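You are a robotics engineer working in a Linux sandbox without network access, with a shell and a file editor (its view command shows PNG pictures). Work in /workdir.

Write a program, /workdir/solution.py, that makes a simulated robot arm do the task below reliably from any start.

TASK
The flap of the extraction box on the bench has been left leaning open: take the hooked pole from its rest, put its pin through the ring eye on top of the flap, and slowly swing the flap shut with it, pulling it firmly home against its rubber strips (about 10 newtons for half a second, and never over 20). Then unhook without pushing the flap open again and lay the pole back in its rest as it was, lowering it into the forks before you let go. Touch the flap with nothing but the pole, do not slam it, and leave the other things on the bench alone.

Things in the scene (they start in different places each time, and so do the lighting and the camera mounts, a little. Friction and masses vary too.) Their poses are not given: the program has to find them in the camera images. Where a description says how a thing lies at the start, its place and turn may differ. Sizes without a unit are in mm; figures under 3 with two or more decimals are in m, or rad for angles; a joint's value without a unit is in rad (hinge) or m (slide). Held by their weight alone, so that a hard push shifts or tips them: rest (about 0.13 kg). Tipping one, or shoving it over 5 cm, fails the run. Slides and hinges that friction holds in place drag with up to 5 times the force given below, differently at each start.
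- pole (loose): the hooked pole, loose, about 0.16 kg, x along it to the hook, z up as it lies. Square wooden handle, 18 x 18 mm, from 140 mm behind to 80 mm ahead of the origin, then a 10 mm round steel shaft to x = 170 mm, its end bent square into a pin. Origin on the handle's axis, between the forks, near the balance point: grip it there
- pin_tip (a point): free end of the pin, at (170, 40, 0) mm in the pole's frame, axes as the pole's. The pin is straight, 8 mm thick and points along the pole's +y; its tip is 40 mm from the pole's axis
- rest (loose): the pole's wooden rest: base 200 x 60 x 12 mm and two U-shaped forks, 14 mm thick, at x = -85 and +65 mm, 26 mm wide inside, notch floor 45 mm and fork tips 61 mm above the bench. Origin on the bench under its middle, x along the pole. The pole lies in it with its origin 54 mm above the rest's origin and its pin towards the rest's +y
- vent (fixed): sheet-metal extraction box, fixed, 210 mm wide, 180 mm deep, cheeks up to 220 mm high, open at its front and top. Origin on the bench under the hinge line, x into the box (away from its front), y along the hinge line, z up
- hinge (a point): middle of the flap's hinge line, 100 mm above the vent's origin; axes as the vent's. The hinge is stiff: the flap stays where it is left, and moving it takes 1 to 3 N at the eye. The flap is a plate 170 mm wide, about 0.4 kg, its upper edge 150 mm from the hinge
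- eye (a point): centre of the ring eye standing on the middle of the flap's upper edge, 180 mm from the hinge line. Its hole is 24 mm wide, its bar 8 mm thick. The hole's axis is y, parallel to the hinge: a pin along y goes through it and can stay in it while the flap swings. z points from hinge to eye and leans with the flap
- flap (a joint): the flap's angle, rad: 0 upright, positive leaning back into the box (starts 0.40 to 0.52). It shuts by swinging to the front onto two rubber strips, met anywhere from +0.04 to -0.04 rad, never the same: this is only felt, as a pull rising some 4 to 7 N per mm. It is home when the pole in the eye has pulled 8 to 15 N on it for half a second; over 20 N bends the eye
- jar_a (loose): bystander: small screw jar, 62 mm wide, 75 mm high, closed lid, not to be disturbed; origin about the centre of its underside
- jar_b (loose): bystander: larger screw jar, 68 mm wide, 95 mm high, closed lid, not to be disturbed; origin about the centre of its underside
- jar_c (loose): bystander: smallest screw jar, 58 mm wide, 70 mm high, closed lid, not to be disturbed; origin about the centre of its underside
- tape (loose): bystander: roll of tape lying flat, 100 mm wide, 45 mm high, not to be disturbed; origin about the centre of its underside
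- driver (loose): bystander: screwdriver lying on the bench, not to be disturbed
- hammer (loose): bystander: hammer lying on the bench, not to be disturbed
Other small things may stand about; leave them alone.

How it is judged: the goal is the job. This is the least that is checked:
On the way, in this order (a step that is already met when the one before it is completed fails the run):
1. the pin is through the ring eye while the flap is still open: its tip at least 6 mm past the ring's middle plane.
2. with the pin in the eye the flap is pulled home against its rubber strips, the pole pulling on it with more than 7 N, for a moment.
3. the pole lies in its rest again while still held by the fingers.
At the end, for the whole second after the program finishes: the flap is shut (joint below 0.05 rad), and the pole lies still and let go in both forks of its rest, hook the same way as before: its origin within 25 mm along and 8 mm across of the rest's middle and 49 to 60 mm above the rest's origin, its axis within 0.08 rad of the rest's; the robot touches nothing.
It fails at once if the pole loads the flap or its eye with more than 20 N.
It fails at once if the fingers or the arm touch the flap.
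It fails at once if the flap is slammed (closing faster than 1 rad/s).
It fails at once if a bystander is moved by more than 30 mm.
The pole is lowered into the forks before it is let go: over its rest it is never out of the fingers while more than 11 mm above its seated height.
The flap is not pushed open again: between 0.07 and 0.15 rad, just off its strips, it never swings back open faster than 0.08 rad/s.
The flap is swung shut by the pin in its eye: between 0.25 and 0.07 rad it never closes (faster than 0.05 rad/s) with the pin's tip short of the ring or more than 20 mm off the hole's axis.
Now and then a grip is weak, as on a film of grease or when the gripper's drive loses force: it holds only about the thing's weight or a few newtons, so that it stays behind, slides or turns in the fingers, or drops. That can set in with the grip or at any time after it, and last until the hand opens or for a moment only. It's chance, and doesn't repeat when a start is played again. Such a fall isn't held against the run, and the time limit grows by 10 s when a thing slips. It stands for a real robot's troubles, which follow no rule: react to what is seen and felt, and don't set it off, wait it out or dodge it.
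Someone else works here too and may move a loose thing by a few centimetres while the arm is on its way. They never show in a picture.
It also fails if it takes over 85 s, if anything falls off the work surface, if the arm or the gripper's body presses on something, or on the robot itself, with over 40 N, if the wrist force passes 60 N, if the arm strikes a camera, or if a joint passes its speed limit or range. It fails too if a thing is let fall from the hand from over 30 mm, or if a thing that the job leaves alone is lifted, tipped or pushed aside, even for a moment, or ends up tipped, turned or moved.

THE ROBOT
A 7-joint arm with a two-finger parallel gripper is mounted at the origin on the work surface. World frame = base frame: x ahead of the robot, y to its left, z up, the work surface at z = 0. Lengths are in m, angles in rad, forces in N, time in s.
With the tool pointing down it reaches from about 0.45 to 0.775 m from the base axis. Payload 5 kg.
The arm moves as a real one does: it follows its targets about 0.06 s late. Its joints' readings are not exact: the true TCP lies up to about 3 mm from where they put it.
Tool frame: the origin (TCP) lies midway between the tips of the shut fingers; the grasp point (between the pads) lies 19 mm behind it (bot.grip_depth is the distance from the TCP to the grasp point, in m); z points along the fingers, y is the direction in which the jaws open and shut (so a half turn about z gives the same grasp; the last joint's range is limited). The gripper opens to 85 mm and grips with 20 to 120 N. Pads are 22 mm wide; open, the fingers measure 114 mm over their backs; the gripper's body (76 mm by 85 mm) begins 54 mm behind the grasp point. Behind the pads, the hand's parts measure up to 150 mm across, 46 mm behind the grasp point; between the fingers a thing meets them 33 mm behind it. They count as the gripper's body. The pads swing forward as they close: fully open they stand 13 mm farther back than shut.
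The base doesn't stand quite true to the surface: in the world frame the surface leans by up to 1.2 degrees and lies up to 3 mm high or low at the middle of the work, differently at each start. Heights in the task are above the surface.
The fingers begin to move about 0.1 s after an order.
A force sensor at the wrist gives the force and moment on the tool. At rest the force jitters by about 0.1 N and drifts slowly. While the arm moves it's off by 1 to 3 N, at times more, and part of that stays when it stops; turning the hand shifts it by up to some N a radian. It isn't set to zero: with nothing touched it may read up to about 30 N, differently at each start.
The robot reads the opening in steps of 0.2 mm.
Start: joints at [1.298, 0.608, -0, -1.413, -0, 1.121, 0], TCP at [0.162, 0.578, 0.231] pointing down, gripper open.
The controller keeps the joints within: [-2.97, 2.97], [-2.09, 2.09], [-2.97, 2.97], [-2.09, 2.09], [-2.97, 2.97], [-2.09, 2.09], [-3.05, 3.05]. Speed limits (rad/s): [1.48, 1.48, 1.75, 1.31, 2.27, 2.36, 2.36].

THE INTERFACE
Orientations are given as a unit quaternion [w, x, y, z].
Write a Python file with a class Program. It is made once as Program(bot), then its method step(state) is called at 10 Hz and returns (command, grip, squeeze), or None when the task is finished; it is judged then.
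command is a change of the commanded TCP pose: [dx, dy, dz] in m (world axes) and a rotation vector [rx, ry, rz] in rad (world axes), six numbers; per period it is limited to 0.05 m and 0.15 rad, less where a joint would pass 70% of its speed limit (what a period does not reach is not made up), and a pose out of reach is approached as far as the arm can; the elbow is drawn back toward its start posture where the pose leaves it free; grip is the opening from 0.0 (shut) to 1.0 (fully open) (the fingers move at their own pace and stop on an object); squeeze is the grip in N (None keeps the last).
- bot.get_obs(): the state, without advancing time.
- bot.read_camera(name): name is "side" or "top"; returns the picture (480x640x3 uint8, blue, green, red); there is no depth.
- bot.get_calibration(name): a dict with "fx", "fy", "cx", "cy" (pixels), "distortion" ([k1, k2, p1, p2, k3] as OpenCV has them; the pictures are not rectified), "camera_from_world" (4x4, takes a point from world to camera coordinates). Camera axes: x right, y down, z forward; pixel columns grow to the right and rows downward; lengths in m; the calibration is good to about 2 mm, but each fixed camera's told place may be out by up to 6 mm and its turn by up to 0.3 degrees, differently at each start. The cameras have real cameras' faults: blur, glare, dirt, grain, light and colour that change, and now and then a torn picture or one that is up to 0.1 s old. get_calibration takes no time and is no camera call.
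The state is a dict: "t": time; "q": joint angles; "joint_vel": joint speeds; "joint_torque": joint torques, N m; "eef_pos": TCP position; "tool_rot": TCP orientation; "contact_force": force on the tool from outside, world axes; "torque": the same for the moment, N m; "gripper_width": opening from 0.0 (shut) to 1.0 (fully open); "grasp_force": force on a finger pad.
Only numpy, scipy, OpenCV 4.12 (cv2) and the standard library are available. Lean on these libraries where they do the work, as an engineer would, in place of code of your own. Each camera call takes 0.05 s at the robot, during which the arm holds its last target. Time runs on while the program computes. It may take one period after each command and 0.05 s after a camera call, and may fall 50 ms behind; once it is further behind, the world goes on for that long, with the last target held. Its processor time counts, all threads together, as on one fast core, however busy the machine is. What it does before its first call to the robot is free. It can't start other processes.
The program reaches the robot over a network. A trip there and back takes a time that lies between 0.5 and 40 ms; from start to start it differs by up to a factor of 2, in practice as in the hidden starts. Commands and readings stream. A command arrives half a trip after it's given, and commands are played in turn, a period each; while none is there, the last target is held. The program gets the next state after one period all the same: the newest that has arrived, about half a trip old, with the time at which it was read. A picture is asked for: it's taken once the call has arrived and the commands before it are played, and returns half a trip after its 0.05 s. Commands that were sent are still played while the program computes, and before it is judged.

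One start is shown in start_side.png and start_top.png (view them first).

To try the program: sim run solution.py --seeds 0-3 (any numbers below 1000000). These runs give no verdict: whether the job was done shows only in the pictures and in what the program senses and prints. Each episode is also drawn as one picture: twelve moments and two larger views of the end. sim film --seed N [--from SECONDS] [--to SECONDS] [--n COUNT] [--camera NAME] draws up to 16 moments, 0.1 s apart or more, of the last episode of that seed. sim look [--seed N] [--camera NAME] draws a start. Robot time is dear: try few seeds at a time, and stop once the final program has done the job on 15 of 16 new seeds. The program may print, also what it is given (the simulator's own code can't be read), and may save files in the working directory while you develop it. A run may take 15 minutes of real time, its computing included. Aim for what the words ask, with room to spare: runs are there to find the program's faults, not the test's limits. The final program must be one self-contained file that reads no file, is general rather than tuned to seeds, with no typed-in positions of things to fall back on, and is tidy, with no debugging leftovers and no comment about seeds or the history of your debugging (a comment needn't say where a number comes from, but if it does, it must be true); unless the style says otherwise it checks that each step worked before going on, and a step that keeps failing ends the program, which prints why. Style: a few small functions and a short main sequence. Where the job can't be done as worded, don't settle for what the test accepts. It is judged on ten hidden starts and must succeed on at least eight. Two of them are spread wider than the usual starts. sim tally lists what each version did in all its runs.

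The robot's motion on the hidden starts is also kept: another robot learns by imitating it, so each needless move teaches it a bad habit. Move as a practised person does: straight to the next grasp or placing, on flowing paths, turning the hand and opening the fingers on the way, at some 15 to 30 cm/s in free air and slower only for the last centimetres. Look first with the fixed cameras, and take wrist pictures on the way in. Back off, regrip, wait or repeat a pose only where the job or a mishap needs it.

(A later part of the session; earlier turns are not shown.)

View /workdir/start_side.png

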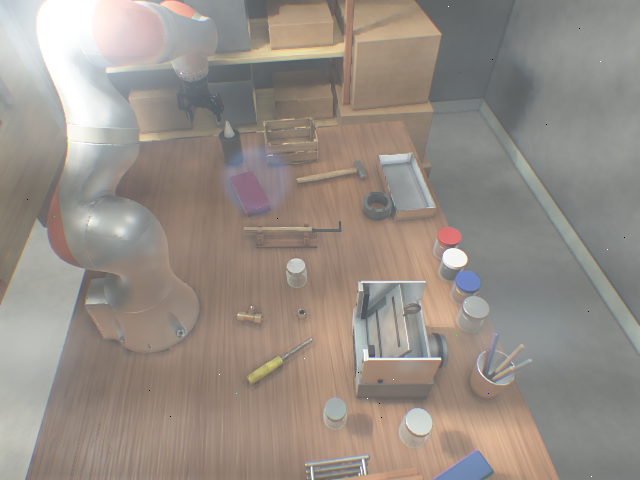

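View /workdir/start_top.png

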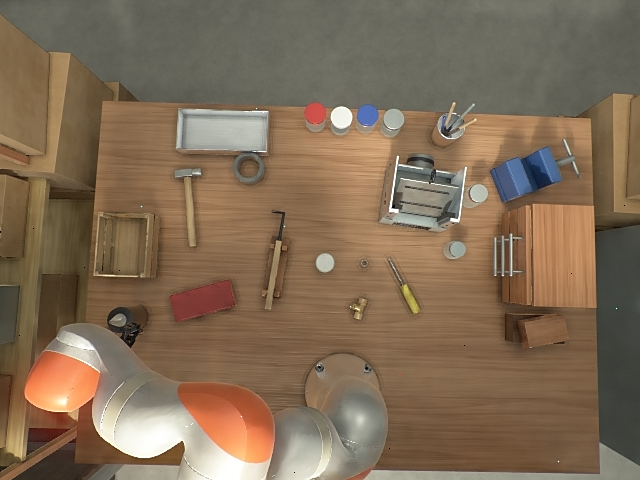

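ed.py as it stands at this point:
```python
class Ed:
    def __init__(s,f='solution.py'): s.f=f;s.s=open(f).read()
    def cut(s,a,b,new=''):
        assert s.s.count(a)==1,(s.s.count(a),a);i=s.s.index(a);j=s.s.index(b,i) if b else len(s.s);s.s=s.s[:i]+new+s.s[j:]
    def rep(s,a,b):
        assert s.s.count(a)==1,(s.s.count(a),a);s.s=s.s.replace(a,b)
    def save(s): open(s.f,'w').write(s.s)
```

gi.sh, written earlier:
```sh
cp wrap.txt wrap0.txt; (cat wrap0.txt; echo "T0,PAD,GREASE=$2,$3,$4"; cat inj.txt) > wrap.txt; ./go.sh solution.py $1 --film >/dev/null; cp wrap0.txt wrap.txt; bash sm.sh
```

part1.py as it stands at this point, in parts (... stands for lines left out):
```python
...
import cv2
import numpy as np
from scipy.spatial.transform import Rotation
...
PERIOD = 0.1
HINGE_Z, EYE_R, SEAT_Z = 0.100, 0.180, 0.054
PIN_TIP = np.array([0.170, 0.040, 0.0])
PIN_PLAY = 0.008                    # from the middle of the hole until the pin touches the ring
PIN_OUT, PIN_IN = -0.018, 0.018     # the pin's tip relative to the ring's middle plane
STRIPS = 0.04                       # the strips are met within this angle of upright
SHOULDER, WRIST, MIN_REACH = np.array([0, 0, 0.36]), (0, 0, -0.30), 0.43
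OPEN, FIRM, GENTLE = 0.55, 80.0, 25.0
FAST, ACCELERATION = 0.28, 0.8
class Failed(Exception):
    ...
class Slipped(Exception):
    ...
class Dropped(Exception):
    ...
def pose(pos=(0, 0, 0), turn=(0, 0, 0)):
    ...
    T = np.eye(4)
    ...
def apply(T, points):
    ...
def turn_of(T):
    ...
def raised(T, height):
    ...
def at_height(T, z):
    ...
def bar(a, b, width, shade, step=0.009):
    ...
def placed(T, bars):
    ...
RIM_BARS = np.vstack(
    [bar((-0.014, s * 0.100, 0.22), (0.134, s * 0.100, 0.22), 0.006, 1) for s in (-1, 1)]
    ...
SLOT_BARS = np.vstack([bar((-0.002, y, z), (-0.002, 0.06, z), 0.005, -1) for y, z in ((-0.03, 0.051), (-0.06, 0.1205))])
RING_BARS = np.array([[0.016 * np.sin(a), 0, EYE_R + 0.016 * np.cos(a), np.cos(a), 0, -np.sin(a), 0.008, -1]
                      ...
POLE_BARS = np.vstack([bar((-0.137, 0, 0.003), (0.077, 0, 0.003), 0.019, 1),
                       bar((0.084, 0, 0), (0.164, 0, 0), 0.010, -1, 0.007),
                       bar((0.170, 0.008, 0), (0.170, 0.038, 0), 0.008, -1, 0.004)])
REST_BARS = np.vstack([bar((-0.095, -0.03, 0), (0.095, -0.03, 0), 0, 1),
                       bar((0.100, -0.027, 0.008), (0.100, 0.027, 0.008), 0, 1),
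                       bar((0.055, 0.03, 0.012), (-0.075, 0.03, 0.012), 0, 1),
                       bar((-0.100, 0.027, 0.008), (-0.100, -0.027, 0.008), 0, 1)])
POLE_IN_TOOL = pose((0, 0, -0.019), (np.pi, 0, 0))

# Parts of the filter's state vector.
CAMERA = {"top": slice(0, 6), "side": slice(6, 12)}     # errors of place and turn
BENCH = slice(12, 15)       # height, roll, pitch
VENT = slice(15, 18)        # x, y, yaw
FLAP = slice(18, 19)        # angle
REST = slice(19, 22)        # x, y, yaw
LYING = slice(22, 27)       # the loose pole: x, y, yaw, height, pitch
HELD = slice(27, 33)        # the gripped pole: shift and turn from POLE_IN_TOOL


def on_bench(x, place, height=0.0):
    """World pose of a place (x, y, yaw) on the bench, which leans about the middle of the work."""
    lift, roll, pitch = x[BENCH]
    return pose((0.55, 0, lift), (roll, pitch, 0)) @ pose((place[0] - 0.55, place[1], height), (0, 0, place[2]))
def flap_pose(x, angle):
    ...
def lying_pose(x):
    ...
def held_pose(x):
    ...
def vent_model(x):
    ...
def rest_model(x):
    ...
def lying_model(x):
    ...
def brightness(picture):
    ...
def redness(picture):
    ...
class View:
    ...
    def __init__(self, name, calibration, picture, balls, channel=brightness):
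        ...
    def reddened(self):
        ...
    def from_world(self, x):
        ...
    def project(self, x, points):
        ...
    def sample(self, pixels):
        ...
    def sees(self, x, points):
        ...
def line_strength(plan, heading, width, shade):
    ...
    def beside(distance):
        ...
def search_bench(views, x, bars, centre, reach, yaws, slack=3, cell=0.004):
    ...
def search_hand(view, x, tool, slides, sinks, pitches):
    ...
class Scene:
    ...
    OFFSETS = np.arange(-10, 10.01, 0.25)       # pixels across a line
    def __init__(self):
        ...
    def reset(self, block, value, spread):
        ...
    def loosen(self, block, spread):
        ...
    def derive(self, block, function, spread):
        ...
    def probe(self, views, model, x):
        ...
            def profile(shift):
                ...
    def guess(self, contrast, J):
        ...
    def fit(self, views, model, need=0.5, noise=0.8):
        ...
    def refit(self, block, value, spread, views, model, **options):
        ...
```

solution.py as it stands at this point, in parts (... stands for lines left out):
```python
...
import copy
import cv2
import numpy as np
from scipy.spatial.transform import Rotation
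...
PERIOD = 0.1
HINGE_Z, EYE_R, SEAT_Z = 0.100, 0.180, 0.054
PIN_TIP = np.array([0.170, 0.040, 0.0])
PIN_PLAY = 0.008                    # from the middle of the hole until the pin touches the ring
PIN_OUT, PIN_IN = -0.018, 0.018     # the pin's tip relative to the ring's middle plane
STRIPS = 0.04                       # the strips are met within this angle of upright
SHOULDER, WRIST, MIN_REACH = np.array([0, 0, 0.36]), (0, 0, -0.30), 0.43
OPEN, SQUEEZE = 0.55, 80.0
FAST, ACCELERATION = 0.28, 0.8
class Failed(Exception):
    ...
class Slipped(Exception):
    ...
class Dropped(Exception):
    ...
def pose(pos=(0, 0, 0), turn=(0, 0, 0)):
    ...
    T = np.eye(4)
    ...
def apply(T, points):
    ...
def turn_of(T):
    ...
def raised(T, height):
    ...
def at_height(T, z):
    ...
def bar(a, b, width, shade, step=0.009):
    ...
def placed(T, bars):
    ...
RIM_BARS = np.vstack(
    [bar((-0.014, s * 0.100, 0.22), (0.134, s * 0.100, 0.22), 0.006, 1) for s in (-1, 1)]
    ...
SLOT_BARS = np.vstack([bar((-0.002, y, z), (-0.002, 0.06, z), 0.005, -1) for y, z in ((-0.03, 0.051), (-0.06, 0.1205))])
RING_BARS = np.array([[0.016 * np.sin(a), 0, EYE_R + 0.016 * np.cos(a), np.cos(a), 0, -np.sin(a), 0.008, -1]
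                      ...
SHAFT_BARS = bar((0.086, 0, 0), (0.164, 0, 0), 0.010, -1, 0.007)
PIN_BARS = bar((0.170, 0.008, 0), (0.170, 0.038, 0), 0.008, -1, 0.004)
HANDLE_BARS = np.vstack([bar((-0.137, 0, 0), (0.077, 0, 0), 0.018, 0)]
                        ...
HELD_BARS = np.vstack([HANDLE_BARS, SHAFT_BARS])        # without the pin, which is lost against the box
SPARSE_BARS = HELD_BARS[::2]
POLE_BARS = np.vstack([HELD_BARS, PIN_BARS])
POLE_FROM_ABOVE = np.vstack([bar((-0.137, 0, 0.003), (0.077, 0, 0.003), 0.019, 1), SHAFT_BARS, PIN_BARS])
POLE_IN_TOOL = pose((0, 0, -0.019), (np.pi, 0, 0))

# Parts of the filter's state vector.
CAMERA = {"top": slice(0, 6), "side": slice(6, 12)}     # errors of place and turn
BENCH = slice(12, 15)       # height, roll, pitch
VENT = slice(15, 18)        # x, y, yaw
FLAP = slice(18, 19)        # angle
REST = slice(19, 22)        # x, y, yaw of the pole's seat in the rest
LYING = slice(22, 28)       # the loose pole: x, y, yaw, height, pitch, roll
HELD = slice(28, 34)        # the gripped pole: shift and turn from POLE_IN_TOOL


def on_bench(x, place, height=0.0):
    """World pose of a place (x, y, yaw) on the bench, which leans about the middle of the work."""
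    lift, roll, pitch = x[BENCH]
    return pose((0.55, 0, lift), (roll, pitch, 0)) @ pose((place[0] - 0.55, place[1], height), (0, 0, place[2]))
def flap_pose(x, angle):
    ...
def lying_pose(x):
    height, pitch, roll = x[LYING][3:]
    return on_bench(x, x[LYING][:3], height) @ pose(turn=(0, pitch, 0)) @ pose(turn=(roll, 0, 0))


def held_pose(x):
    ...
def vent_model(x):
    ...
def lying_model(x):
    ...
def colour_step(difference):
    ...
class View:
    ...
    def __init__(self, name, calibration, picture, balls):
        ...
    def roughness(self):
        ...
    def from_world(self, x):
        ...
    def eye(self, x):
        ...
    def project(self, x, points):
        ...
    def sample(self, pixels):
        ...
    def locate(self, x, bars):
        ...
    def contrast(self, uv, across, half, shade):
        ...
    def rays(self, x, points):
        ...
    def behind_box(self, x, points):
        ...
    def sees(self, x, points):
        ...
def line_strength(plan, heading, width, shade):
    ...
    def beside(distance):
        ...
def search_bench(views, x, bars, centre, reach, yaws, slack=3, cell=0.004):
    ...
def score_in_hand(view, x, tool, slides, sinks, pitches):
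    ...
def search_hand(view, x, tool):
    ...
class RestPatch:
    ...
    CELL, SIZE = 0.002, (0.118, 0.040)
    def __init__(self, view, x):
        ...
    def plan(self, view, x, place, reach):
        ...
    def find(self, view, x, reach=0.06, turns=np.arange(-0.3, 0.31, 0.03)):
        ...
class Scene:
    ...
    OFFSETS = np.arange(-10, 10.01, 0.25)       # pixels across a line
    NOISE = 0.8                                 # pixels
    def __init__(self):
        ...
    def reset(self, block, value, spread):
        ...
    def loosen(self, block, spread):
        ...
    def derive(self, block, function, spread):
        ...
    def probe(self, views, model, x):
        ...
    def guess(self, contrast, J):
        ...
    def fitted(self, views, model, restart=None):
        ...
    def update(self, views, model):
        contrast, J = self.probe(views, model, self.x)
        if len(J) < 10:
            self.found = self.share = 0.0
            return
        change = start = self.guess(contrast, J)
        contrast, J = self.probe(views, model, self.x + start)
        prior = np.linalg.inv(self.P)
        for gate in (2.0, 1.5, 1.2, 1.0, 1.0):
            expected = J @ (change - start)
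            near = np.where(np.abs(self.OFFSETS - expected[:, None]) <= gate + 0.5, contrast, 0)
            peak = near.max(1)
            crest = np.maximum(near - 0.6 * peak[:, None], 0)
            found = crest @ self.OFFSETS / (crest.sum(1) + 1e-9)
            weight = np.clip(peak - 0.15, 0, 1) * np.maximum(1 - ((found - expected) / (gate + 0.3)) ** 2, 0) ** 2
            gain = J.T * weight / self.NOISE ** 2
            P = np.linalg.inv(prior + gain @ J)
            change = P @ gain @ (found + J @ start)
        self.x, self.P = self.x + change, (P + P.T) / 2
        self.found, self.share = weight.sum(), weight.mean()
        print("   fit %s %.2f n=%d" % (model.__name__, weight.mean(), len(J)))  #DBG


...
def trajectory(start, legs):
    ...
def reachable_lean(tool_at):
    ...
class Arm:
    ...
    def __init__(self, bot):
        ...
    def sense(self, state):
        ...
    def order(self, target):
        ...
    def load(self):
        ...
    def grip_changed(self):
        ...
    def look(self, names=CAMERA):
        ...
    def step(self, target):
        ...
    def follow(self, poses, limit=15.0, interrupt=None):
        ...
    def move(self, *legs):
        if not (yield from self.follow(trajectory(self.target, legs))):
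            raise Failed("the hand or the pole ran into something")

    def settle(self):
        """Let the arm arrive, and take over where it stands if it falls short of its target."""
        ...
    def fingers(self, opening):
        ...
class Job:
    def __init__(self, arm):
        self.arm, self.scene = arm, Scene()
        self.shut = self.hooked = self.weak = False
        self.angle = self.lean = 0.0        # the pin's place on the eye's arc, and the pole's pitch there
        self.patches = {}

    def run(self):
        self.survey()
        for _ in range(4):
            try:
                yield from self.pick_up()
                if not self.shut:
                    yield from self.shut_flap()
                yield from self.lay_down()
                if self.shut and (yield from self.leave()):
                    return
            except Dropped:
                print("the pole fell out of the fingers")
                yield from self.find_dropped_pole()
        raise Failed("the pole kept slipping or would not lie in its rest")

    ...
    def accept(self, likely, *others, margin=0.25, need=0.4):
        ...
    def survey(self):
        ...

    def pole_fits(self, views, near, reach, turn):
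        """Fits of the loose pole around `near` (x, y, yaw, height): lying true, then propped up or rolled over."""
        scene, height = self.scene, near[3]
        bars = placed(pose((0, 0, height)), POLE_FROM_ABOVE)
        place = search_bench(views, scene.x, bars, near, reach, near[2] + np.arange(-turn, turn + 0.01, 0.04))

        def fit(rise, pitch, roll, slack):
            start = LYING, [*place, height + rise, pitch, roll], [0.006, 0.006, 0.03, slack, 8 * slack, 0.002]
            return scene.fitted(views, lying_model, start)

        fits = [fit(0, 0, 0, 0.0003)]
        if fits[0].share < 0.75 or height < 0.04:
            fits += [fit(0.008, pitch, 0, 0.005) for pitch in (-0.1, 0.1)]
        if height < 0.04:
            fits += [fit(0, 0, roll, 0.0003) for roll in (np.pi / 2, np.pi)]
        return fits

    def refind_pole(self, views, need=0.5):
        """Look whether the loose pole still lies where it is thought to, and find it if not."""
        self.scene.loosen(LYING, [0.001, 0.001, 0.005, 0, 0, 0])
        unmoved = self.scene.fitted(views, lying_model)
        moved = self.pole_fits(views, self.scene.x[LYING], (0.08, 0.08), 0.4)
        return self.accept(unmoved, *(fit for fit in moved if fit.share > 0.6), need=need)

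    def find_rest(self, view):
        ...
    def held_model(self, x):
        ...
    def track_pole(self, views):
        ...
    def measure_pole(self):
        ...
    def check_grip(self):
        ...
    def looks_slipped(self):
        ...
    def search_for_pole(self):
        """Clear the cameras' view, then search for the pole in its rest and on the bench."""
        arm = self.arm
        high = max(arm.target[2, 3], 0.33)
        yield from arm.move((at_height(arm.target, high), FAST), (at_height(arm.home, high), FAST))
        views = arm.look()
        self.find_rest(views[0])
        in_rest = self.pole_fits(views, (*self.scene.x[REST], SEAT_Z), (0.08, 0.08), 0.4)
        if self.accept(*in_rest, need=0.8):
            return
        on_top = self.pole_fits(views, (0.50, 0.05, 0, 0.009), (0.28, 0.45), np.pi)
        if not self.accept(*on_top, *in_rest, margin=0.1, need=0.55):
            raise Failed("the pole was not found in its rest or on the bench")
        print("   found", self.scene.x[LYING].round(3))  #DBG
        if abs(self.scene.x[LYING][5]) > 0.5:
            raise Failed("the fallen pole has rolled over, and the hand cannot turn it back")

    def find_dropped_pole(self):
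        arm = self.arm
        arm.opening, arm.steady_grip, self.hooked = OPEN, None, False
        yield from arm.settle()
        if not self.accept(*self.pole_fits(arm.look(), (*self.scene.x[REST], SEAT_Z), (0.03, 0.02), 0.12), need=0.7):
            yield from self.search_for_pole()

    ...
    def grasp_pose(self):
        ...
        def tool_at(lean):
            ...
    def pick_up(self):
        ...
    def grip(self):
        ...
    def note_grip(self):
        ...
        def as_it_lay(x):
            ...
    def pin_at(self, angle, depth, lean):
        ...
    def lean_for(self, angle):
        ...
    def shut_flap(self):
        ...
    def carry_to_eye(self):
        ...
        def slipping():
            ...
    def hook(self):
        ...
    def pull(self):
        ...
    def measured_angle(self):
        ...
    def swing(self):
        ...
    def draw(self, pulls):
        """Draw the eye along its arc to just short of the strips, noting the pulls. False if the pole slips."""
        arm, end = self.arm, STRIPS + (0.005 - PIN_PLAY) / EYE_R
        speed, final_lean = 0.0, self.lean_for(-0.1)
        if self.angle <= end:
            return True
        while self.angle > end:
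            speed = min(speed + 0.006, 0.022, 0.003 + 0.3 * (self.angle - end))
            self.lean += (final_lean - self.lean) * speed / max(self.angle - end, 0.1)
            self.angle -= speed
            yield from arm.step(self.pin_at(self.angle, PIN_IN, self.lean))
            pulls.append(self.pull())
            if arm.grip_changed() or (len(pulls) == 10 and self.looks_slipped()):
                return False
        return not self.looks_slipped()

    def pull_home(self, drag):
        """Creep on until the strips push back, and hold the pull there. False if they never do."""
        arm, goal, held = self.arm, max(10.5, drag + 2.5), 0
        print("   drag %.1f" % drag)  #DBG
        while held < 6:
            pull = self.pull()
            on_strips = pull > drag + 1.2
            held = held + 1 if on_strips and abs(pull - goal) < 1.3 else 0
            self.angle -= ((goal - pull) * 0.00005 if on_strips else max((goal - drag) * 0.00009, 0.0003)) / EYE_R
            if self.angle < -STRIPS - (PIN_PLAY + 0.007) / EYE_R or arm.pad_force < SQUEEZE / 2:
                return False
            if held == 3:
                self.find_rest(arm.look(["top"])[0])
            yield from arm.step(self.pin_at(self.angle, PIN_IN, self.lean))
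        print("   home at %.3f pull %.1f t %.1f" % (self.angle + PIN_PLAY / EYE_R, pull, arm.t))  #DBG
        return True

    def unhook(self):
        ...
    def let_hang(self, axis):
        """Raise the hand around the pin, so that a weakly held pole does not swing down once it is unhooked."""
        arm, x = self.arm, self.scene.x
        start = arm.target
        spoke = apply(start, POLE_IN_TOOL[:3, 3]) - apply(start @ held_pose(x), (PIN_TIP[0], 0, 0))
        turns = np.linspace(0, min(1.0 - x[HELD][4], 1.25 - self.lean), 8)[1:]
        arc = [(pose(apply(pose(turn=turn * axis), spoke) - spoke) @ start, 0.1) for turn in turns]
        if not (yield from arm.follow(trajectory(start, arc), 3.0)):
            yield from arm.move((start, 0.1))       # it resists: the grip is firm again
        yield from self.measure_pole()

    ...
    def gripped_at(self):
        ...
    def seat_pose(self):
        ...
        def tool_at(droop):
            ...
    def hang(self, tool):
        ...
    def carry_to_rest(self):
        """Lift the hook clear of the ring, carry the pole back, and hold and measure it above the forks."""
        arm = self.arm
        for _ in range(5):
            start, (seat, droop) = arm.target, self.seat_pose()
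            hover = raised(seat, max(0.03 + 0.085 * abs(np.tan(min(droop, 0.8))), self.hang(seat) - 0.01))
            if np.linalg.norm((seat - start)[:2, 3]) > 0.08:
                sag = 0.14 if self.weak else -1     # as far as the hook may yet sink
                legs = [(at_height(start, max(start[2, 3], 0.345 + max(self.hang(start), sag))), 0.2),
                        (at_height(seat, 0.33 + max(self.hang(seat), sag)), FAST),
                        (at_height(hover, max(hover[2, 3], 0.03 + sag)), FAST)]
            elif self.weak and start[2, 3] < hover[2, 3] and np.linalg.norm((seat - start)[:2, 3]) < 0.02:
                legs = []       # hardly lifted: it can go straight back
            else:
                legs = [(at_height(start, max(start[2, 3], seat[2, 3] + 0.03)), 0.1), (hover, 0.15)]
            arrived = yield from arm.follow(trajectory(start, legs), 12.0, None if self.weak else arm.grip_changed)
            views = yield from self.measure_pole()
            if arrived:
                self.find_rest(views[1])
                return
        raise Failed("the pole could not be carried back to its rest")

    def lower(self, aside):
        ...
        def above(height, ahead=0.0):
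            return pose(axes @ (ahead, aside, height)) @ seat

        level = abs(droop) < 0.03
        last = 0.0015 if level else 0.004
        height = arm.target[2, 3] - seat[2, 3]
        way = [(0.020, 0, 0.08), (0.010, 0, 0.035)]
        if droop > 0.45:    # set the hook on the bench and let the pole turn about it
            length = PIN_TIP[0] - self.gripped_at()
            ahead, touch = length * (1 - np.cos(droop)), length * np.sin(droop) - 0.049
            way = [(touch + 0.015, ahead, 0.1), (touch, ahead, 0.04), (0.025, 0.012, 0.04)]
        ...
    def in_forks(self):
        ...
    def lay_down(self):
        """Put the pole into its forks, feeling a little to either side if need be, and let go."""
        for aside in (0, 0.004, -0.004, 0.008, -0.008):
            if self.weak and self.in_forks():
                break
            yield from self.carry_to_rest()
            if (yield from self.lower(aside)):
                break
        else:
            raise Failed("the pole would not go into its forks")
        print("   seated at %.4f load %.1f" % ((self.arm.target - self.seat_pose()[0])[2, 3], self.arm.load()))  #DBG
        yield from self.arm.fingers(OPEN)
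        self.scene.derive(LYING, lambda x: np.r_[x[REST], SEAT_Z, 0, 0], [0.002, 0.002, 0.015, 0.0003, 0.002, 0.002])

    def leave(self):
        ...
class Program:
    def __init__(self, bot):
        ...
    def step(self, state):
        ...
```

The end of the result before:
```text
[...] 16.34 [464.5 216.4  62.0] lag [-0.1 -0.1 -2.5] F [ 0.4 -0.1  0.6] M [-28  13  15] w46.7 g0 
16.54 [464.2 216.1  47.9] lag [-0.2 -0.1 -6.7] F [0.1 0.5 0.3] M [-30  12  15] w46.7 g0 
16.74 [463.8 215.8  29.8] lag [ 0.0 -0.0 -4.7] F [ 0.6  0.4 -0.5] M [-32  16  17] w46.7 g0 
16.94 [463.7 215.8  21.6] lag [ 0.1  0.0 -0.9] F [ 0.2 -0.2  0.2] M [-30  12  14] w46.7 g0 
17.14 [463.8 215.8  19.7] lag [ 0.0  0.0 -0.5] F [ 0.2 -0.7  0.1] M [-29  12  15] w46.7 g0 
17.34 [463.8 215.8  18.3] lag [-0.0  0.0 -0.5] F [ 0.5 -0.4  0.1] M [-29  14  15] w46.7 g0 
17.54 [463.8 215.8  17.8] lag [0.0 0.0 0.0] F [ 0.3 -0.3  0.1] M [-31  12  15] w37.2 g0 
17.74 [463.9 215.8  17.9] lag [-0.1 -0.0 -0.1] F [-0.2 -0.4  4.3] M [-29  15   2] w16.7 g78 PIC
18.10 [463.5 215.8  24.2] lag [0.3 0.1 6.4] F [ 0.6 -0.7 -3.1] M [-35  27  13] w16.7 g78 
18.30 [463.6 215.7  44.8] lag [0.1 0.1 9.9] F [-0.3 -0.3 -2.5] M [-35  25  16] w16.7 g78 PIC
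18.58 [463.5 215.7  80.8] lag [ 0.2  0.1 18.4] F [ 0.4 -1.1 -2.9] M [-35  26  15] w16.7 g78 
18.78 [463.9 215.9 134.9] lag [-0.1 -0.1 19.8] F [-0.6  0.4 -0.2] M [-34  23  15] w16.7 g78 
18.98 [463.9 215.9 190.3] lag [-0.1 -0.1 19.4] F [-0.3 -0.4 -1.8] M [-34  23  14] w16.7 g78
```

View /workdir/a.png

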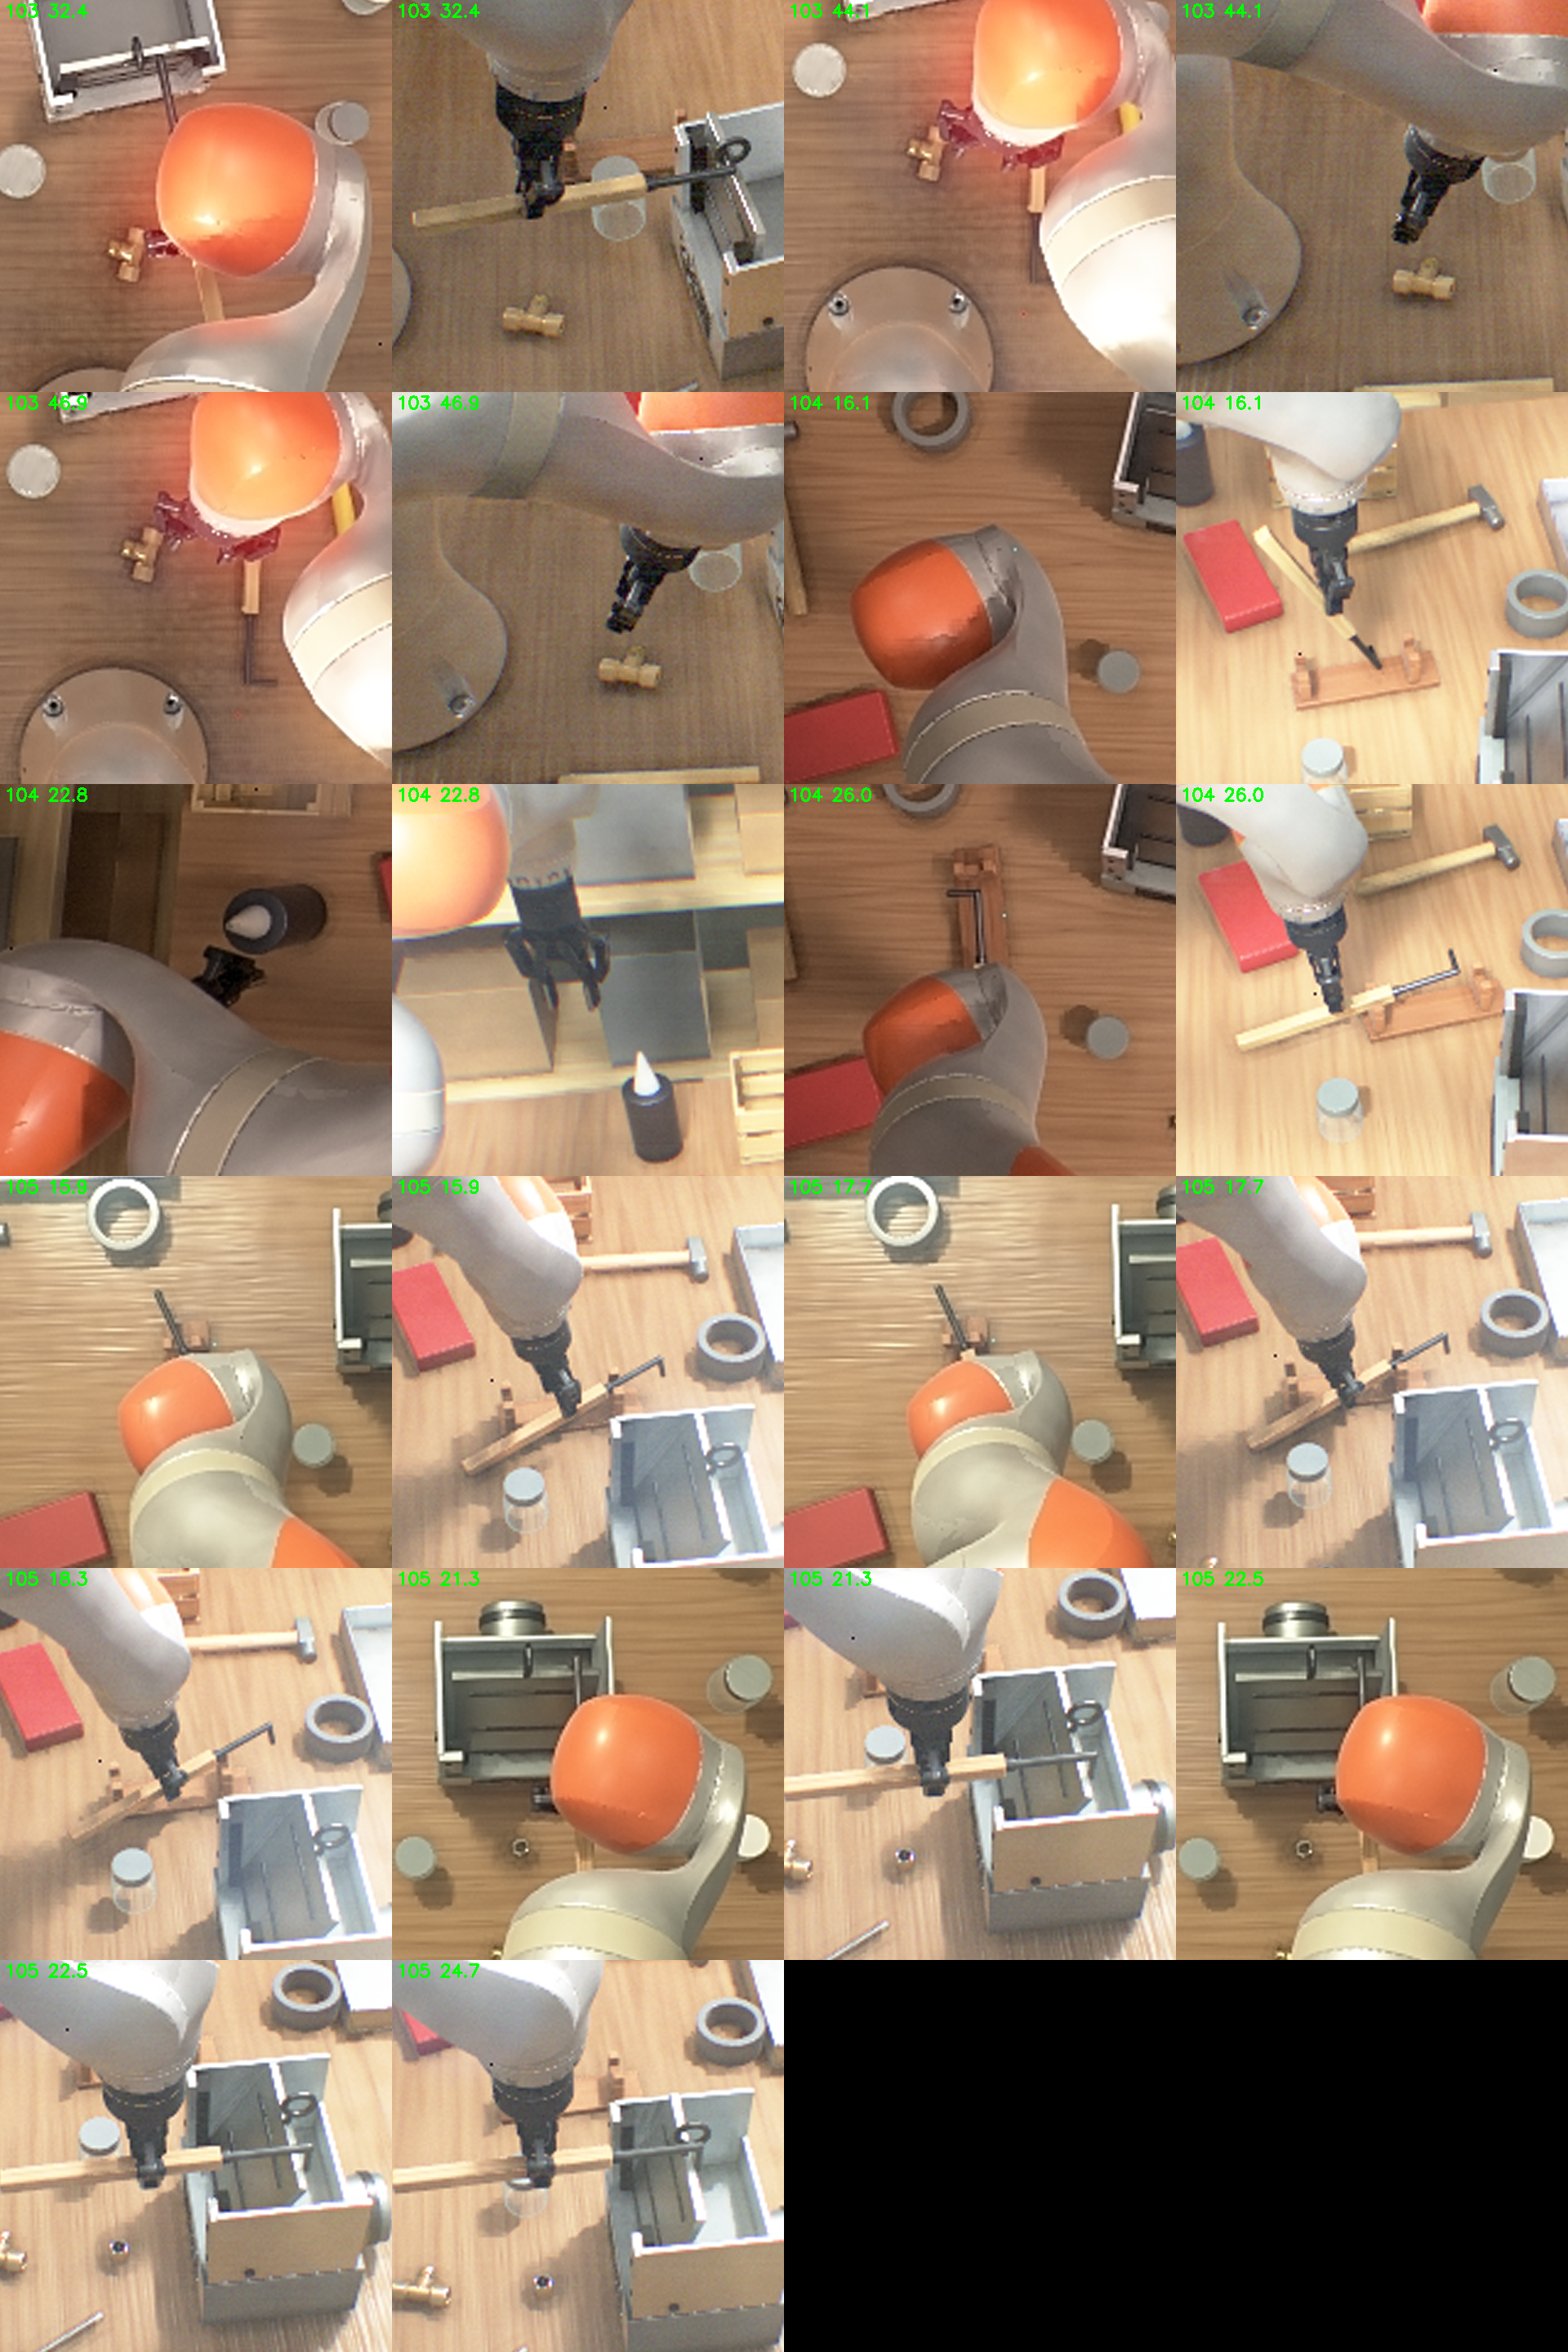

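```bash
cd /workdir; python3 - <<'E'
from ed import Ed
e=Ed()
e.rep('''        if not (yield from arm.follow(trajectory(start, arc), 3.0)):
            yield from arm.move((start, 0.1))       # it resists: the grip is firm again
''','''        yield from arm.follow(trajectory(start, arc), 3.0)     # stops early if the grip is firm again
''')
e.rep('min(1.0 - x[HELD][4], 1.25 - self.lean)','min(0.9 - x[HELD][4], 1.15 - self.lean)')
e.rep('''self.hang(seat) - 0.01))''','''self.hang(seat) + 0.045))''')
e.rep('''sag = 0.14 if self.weak else -1     # as far as the hook may yet sink''','''sag = 0.16 if self.weak else -1     # as far as the hook may yet sink''')
e.rep('0.03 + sag)','0.08 + sag)')
e.rep('''way = [(touch + 0.015, ahead, 0.1),''','''way = [(height - 0.004, ahead, 0.15), (touch + 0.015, ahead, 0.1),''')
e.cut('        def fit(rise','    def refind_pole','''        def fit(rise, pitch, slack):
            start = LYING, [*place, height + rise, pitch, 0], [0.006, 0.006, 0.03, slack, 8 * slack, 0.002]
            return scene.fitted(views, lying_model, start)

        true = fit(0, 0, 0.0003)
        return [true] + [fit(0.008, pitch, 0.006) for pitch in (-0.1, 0.1) if true.share < 0.75 or height < 0.04]

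    def rolled_over(self, views):
        """Does the loose pole's pin show more clearly pointing some other way than to its left?"""
        def pin_found(roll):
            def pin_model(x):
                return placed(lying_pose(x) @ pose(turn=(roll, 0, 0)), PIN_BARS)
            return self.scene.fitted(views, pin_model).found

        return max(pin_found(roll) for roll in (-np.pi / 2, np.pi / 2, np.pi)) > pin_found(0) + 1

''')
e.rep('lying true, then propped up or rolled over.','lying true, or propped up at one end.')
e.rep('[0.006, 0.006, 0.03, slack, 8 * slack, 0.002]','[0.006, 0.006, 0.03, slack, 8 * slack]')
e.rep('height + rise, pitch, 0]','height + rise, pitch]')
e.rep('''LYING = slice(22, 28)       # the loose pole: x, y, yaw, height, pitch, roll
HELD = slice(28, 34) ''','''LYING = slice(22, 27)       # the loose pole: x, y, yaw, height, pitch
HELD = slice(27, 33) ''')
e.rep('''    height, pitch, roll = x[LYING][3:]
    return on_bench(x, x[LYING][:3], height) @ pose(turn=(0, pitch, 0)) @ pose(turn=(roll, 0, 0))''','''    height, pitch = x[LYING][3:]
    return on_bench(x, x[LYING][:3], height) @ pose(turn=(0, pitch, 0))''')
e.rep('[0.001, 0.001, 0.005, 0, 0, 0]','[0.001, 0.001, 0.005, 0, 0]')
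e.rep('SEAT_Z, 0, 0], [0.002, 0.002, 0.015, 0.0003, 0.002, 0.002]','SEAT_Z, 0], [0.002, 0.002, 0.015, 0.0003, 0.002]')
e.rep('if len(J) < 10:','if len(J) < 6:')
e.cut('        in_rest = self.pole_fits(views','    def find_dropped_pole','''        fits = self.pole_fits(views, (*self.scene.x[REST], SEAT_Z), (0.08, 0.08), 0.4)
        if fits[0].share < 0.8:
            fits = self.pole_fits(views, (0.50, 0.05, 0, 0.009), (0.28, 0.45), np.pi) + fits
        if not self.accept(*fits, margin=0.1, need=0.55):
            raise Failed("the pole was not found in its rest or on the bench")
        print("   found", self.scene.x[LYING].round(3))  #DBG
        if self.rolled_over(views):
            raise Failed("the fallen pole has rolled over, and the hand cannot turn it back")

''')
e.rep('''        if not self.accept(*self.pole_fits(arm.look(), (*self.scene.x[REST], SEAT_Z), (0.03, 0.02), 0.12), need=0.7):
''','''        views = arm.look()
        in_rest = self.accept(*self.pole_fits(views, (*self.scene.x[REST], SEAT_Z), (0.03, 0.02), 0.12), need=0.7)
        if not in_rest or self.rolled_over(views):
''')
e.rep('''            raise Failed("the hand or the pole ran into something")
''','''            raise Failed("the hand or the pole ran into something")
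        if np.abs(self.tool - self.target)[:3, :3].max() > 0.15 or np.abs(self.tool - self.target)[:3, 3].max() > 0.03:
            raise Failed("the arm cannot reach the pose needed")
''')
e.rep('''            if arm.grip_changed() or (len(pulls) == 10''','''            if self.angle < end + 0.06 and pulls[-1] > np.median(pulls[-10:]) + 2.5 and len(pulls) > 10:
                return True     # the strips have come early
            if arm.grip_changed() or (len(pulls) == 10''')
e.rep('''                if self.shut and (yield from self.leave()):
''','''                if self.shut and (yield from self.leave()):
                    print(f"done: flap pulled home with {self.home_pull:.1f} N, pole back in its rest")
''')
e.rep('''        print("   home at''','''        self.home_pull = pull
        print("   home at''')
e.rep('''        self.patches = {}
''','''        self.patches = self.as_gripped = self.home_pull = None
''')
e.save()
E
bash gi.sh 103 4.0 3 1; bash gi.sh 104 4.5 2.5 0; bash gi.sh 107 2.2 0 0;  bash gi.sh 21 0.0 2.0 1
```

```text
seed 103: ran (61.43 s, 0.82 s cpu)| {'wrist_N': 23.45, 'joint_speed': 0.4}| v0.89| l0.92| l0.88| l0.89| pole moved [ 0.0006 -0. -0.0004]| h0.89| glance 0.76 0.72 [0. 0.002 0.004 0. 0.05 0. ]| h0.70| h0.94| h0.94| t 5.6 held [-0.0018 0.0017 0.0002 -0.0002 0.0671 -0.0005] pad 82| h0.78| t 8.5 held [-0.0012 0.002 -0.0006 -0. 0.0689 0.0005] pad 82| v0.85| correction [-0.0006 -0.0007 0.0006] 0.49| inj9:12.9;h0.85| h0.82| h0.84| t 9.8 held [-0.0014 0.0021 -0.0005 -0.0002 0.0705 -0.0007] pad 78| glance 0.63 0.54 [ 0.012 0.002 -0.002 0. 0.17 0. ]| inj11:3.5; glance 0.55 0.53 [-0.003 0.002 -0.004 0. 0.08 0. ]| drag 3.7| inj13:3.3;inj15:2.3;inj17:2.8;h0.36| h0.68| h0.83| t 18.7 held [ 0.0146 0.0017 -0.0052 -0.0001 0.0196 -0.0013] pad 78| the pole slipped in the fingers| inj20:2.4;h0.20| h0.25| h0.62| t 21.0 held [ 6.40e-03 1.80e-03 -2.44e-02 1.10e-03 8.89e-01 3.00e-04] pad 78| inj22:3.2;inj24:3.3;h0.16| h0.86| h0.83| t 24.8 held [ 3.1000e-03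 1.7000e-03 -2.6400e-02 2.1000e-03 1.0752e+00 5.0000e-04] pad 78| moved [ 0.0004 0.0012 -0.0017]| inj26:3.0;inj28:2.5;inj30:2.9;inj32:3.4;inj34:3.1;h0.39| h0.56| t 34.3 held [ 1.3000e-03 1.9000e-03 -2.4500e-02 2.7000e-03 1.0838e+00 6.0000e-04] pad 78| moved [-0.0032 0.0008 0.0867]| inj36:2.2;inj38:3.0;inj40:3.0;h0.51| h0.33| h0.69| t 40.4 held [-4.0000e-04 1.7000e-03 -2.6200e-02 6.7000e-03 1.0658e+00 1.6000e-03] pad 78| inj42:3.0;inj44:3.1; seated at -0.0012 load 5.8| l0.65| l0.79| pole moved [ 0.007 0.0062 -0.0706]| h0.75| h0.78| h0.90| h0.89| t 46.6 held [ 0.0035 0.0011 0.0001 0. 0.0343 -0.0019] pad 82| glance 0.68 0.69 [0. 0.001 0.004 0. 0.05 0. ]| h0.80| t 50.2 held [ 0.0014 0.0017 -0.0006 0. 0.0433 -0.0015] pad 82| v0.78| correction [0.0052 0.0001 0.0001] 0.034| glance 0.56 0.55 [ 0. 0.002 -0.004 0. 0.08 0. ]| drag 0.7| moved [0.0087 0.0006 0.0076]| home at 0.016 pull 10.4 t 53.7| h0.94| t 57.6 held [ 0.0019 0.0014 -0.0009 -0. 0.0431 -0.0016] pad 82| seated at 0.0007 load 19.5| v0.82| l0.90| l0.90| end [ 0.0017 0.0003 0. -0.0034 0.0344]| done: flap pulled home with 10.4 N, pole back in its rest

seed 103 drawn, picture: /workdir/pics/film_51_103.png|1 run|
seed 104: ran (17.77 s, 0.67 s cpu)| {'wrist_N': 12.31, 'joint_speed': 0.4}| v0.92| l0.95| l0.94| l0.94| pole moved [-0.0002 0.0001 -0.0019]| h0.95| glance 0.87 0.86 [-0.003 0.001 0.004 0. 0.02 0. ]| h0.79| t 8.0 held [-0.0002 0.0004 0.0001 0. 0.0042 -0.0033] pad 78| v0.90| correction [-0.0001 -0. 0.0003] 0.477| h0.72| h0.84| h0.84| t 9.4 held [-0.0005 0.0003 -0.0008 0. 0.0526 -0. ] pad 14| the pole slipped in the fingers| inj10:13.7;h0.18| h0.39| h0.89| t 11.1 held [-6.300e-03 2.000e-04 -2.900e-03 -2.300e-03 4.847e-01 -1.100e-03] pad 3| inj12:1.8;inj14:2.4;h0.16| h0.21| h0.38| t 15.4 held [-6.300e-03 2.000e-04 -2.900e-03 -2.300e-03 4.847e-01 -1.100e-03] pad 2| h0.26| h0.27| h0.39| t 15.7 held [-6.300e-03 2.000e-04 -2.900e-03 -2.300e-03 4.847e-01 -1.100e-03] pad 3| h0.20| h0.23| h0.21| t 15.9 held [-6.300e-03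 2.000e-04 -2.900e-03 -2.300e-03 4.847e-01 -1.100e-03] pad 3| h0.19| h0.25| h0.40| t 16.2 held [-6.300e-03 2.000e-04 -2.900e-03 -2.300e-03 4.847e-01 -1.100e-03] pad 3| stopped: the pole cannot be seen in the fingers

seed 104 drawn, picture: /workdir/pics/film_52_104.png|1 run|
seed 107: ran (15.17 s, 2.49 s cpu)| {'wrist_N': 10.87, 'joint_speed': 0.42}| v0.90| l0.94| l0.93| l0.93| pole moved [-0.0002 0.0004 0.0006]| h0.93| glance 0.74 0.70 [ 0. -0.001 0.008 -0. -0.01 -0. ]| h0.24| h0.34| h0.47| t 7.8 held [ 0.0001 -0.0006 -0.0002 -0. -0.0009 0.0012] pad 16| inj8:15.9;h0.13| h0.24| h0.29| t 8.1 held [ 0.0001 -0.0006 -0.0002 -0. -0.0009 0.0012] pad 0| the pole fell out of the fingers| l0.42| l0.40| l0.41| moved [ 0.0006 -0.0001 -0.0035]| l0.26| l0.33| l0.37| l0.77| l0.77| l0.79| found [ 0.34 -0.134 0.378 0.009 0.001]| p0.10| p0.98| p0.05| p0.08| stopped: the fallen pole has rolled over, and the hand cannot turn it back

seed 107 drawn, picture: /workdir/pics/film_53_107.png|1 run|
seed 21: ran (9.79 s, 0.77 s cpu)| {'wrist_N': 41.79, 'joint_speed': 0.32}| v0.83| l0.90| l0.66| l0.68| l0.50| l0.59| pole moved [-0.0002 -0.0001 0.0021]| h0.56| glance 0.46 0.44 [ 0.012 0. 0.008 -0. -0.01 -0. ]| inj6:15.3;h0.09| h0.23| h0.49| t 7.5 held [-0. 0.0005 -0.0001 0. 0.0015 -0.001 ] pad 78| h0.20| h0.17| h0.49| t 7.7 held [-0. 0.0005 -0.0001 0. 0.0015 -0.001 ] pad 78| inj8:105.6;h0.10| h0.16| h0.39| t 8.0 held [-0. 0.0005 -0.0001 0. 0.0015 -0.001 ] pad 78| h0.15| h0.24| h0.54| t 8.2 held [-0. 0.0005 -0.0001 0. 0.0015 -0.001 ] pad 78| stopped: the pole cannot be seen in the fingers

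seed 21 drawn, picture: /workdir/pics/film_54_21.png|1 run|
```

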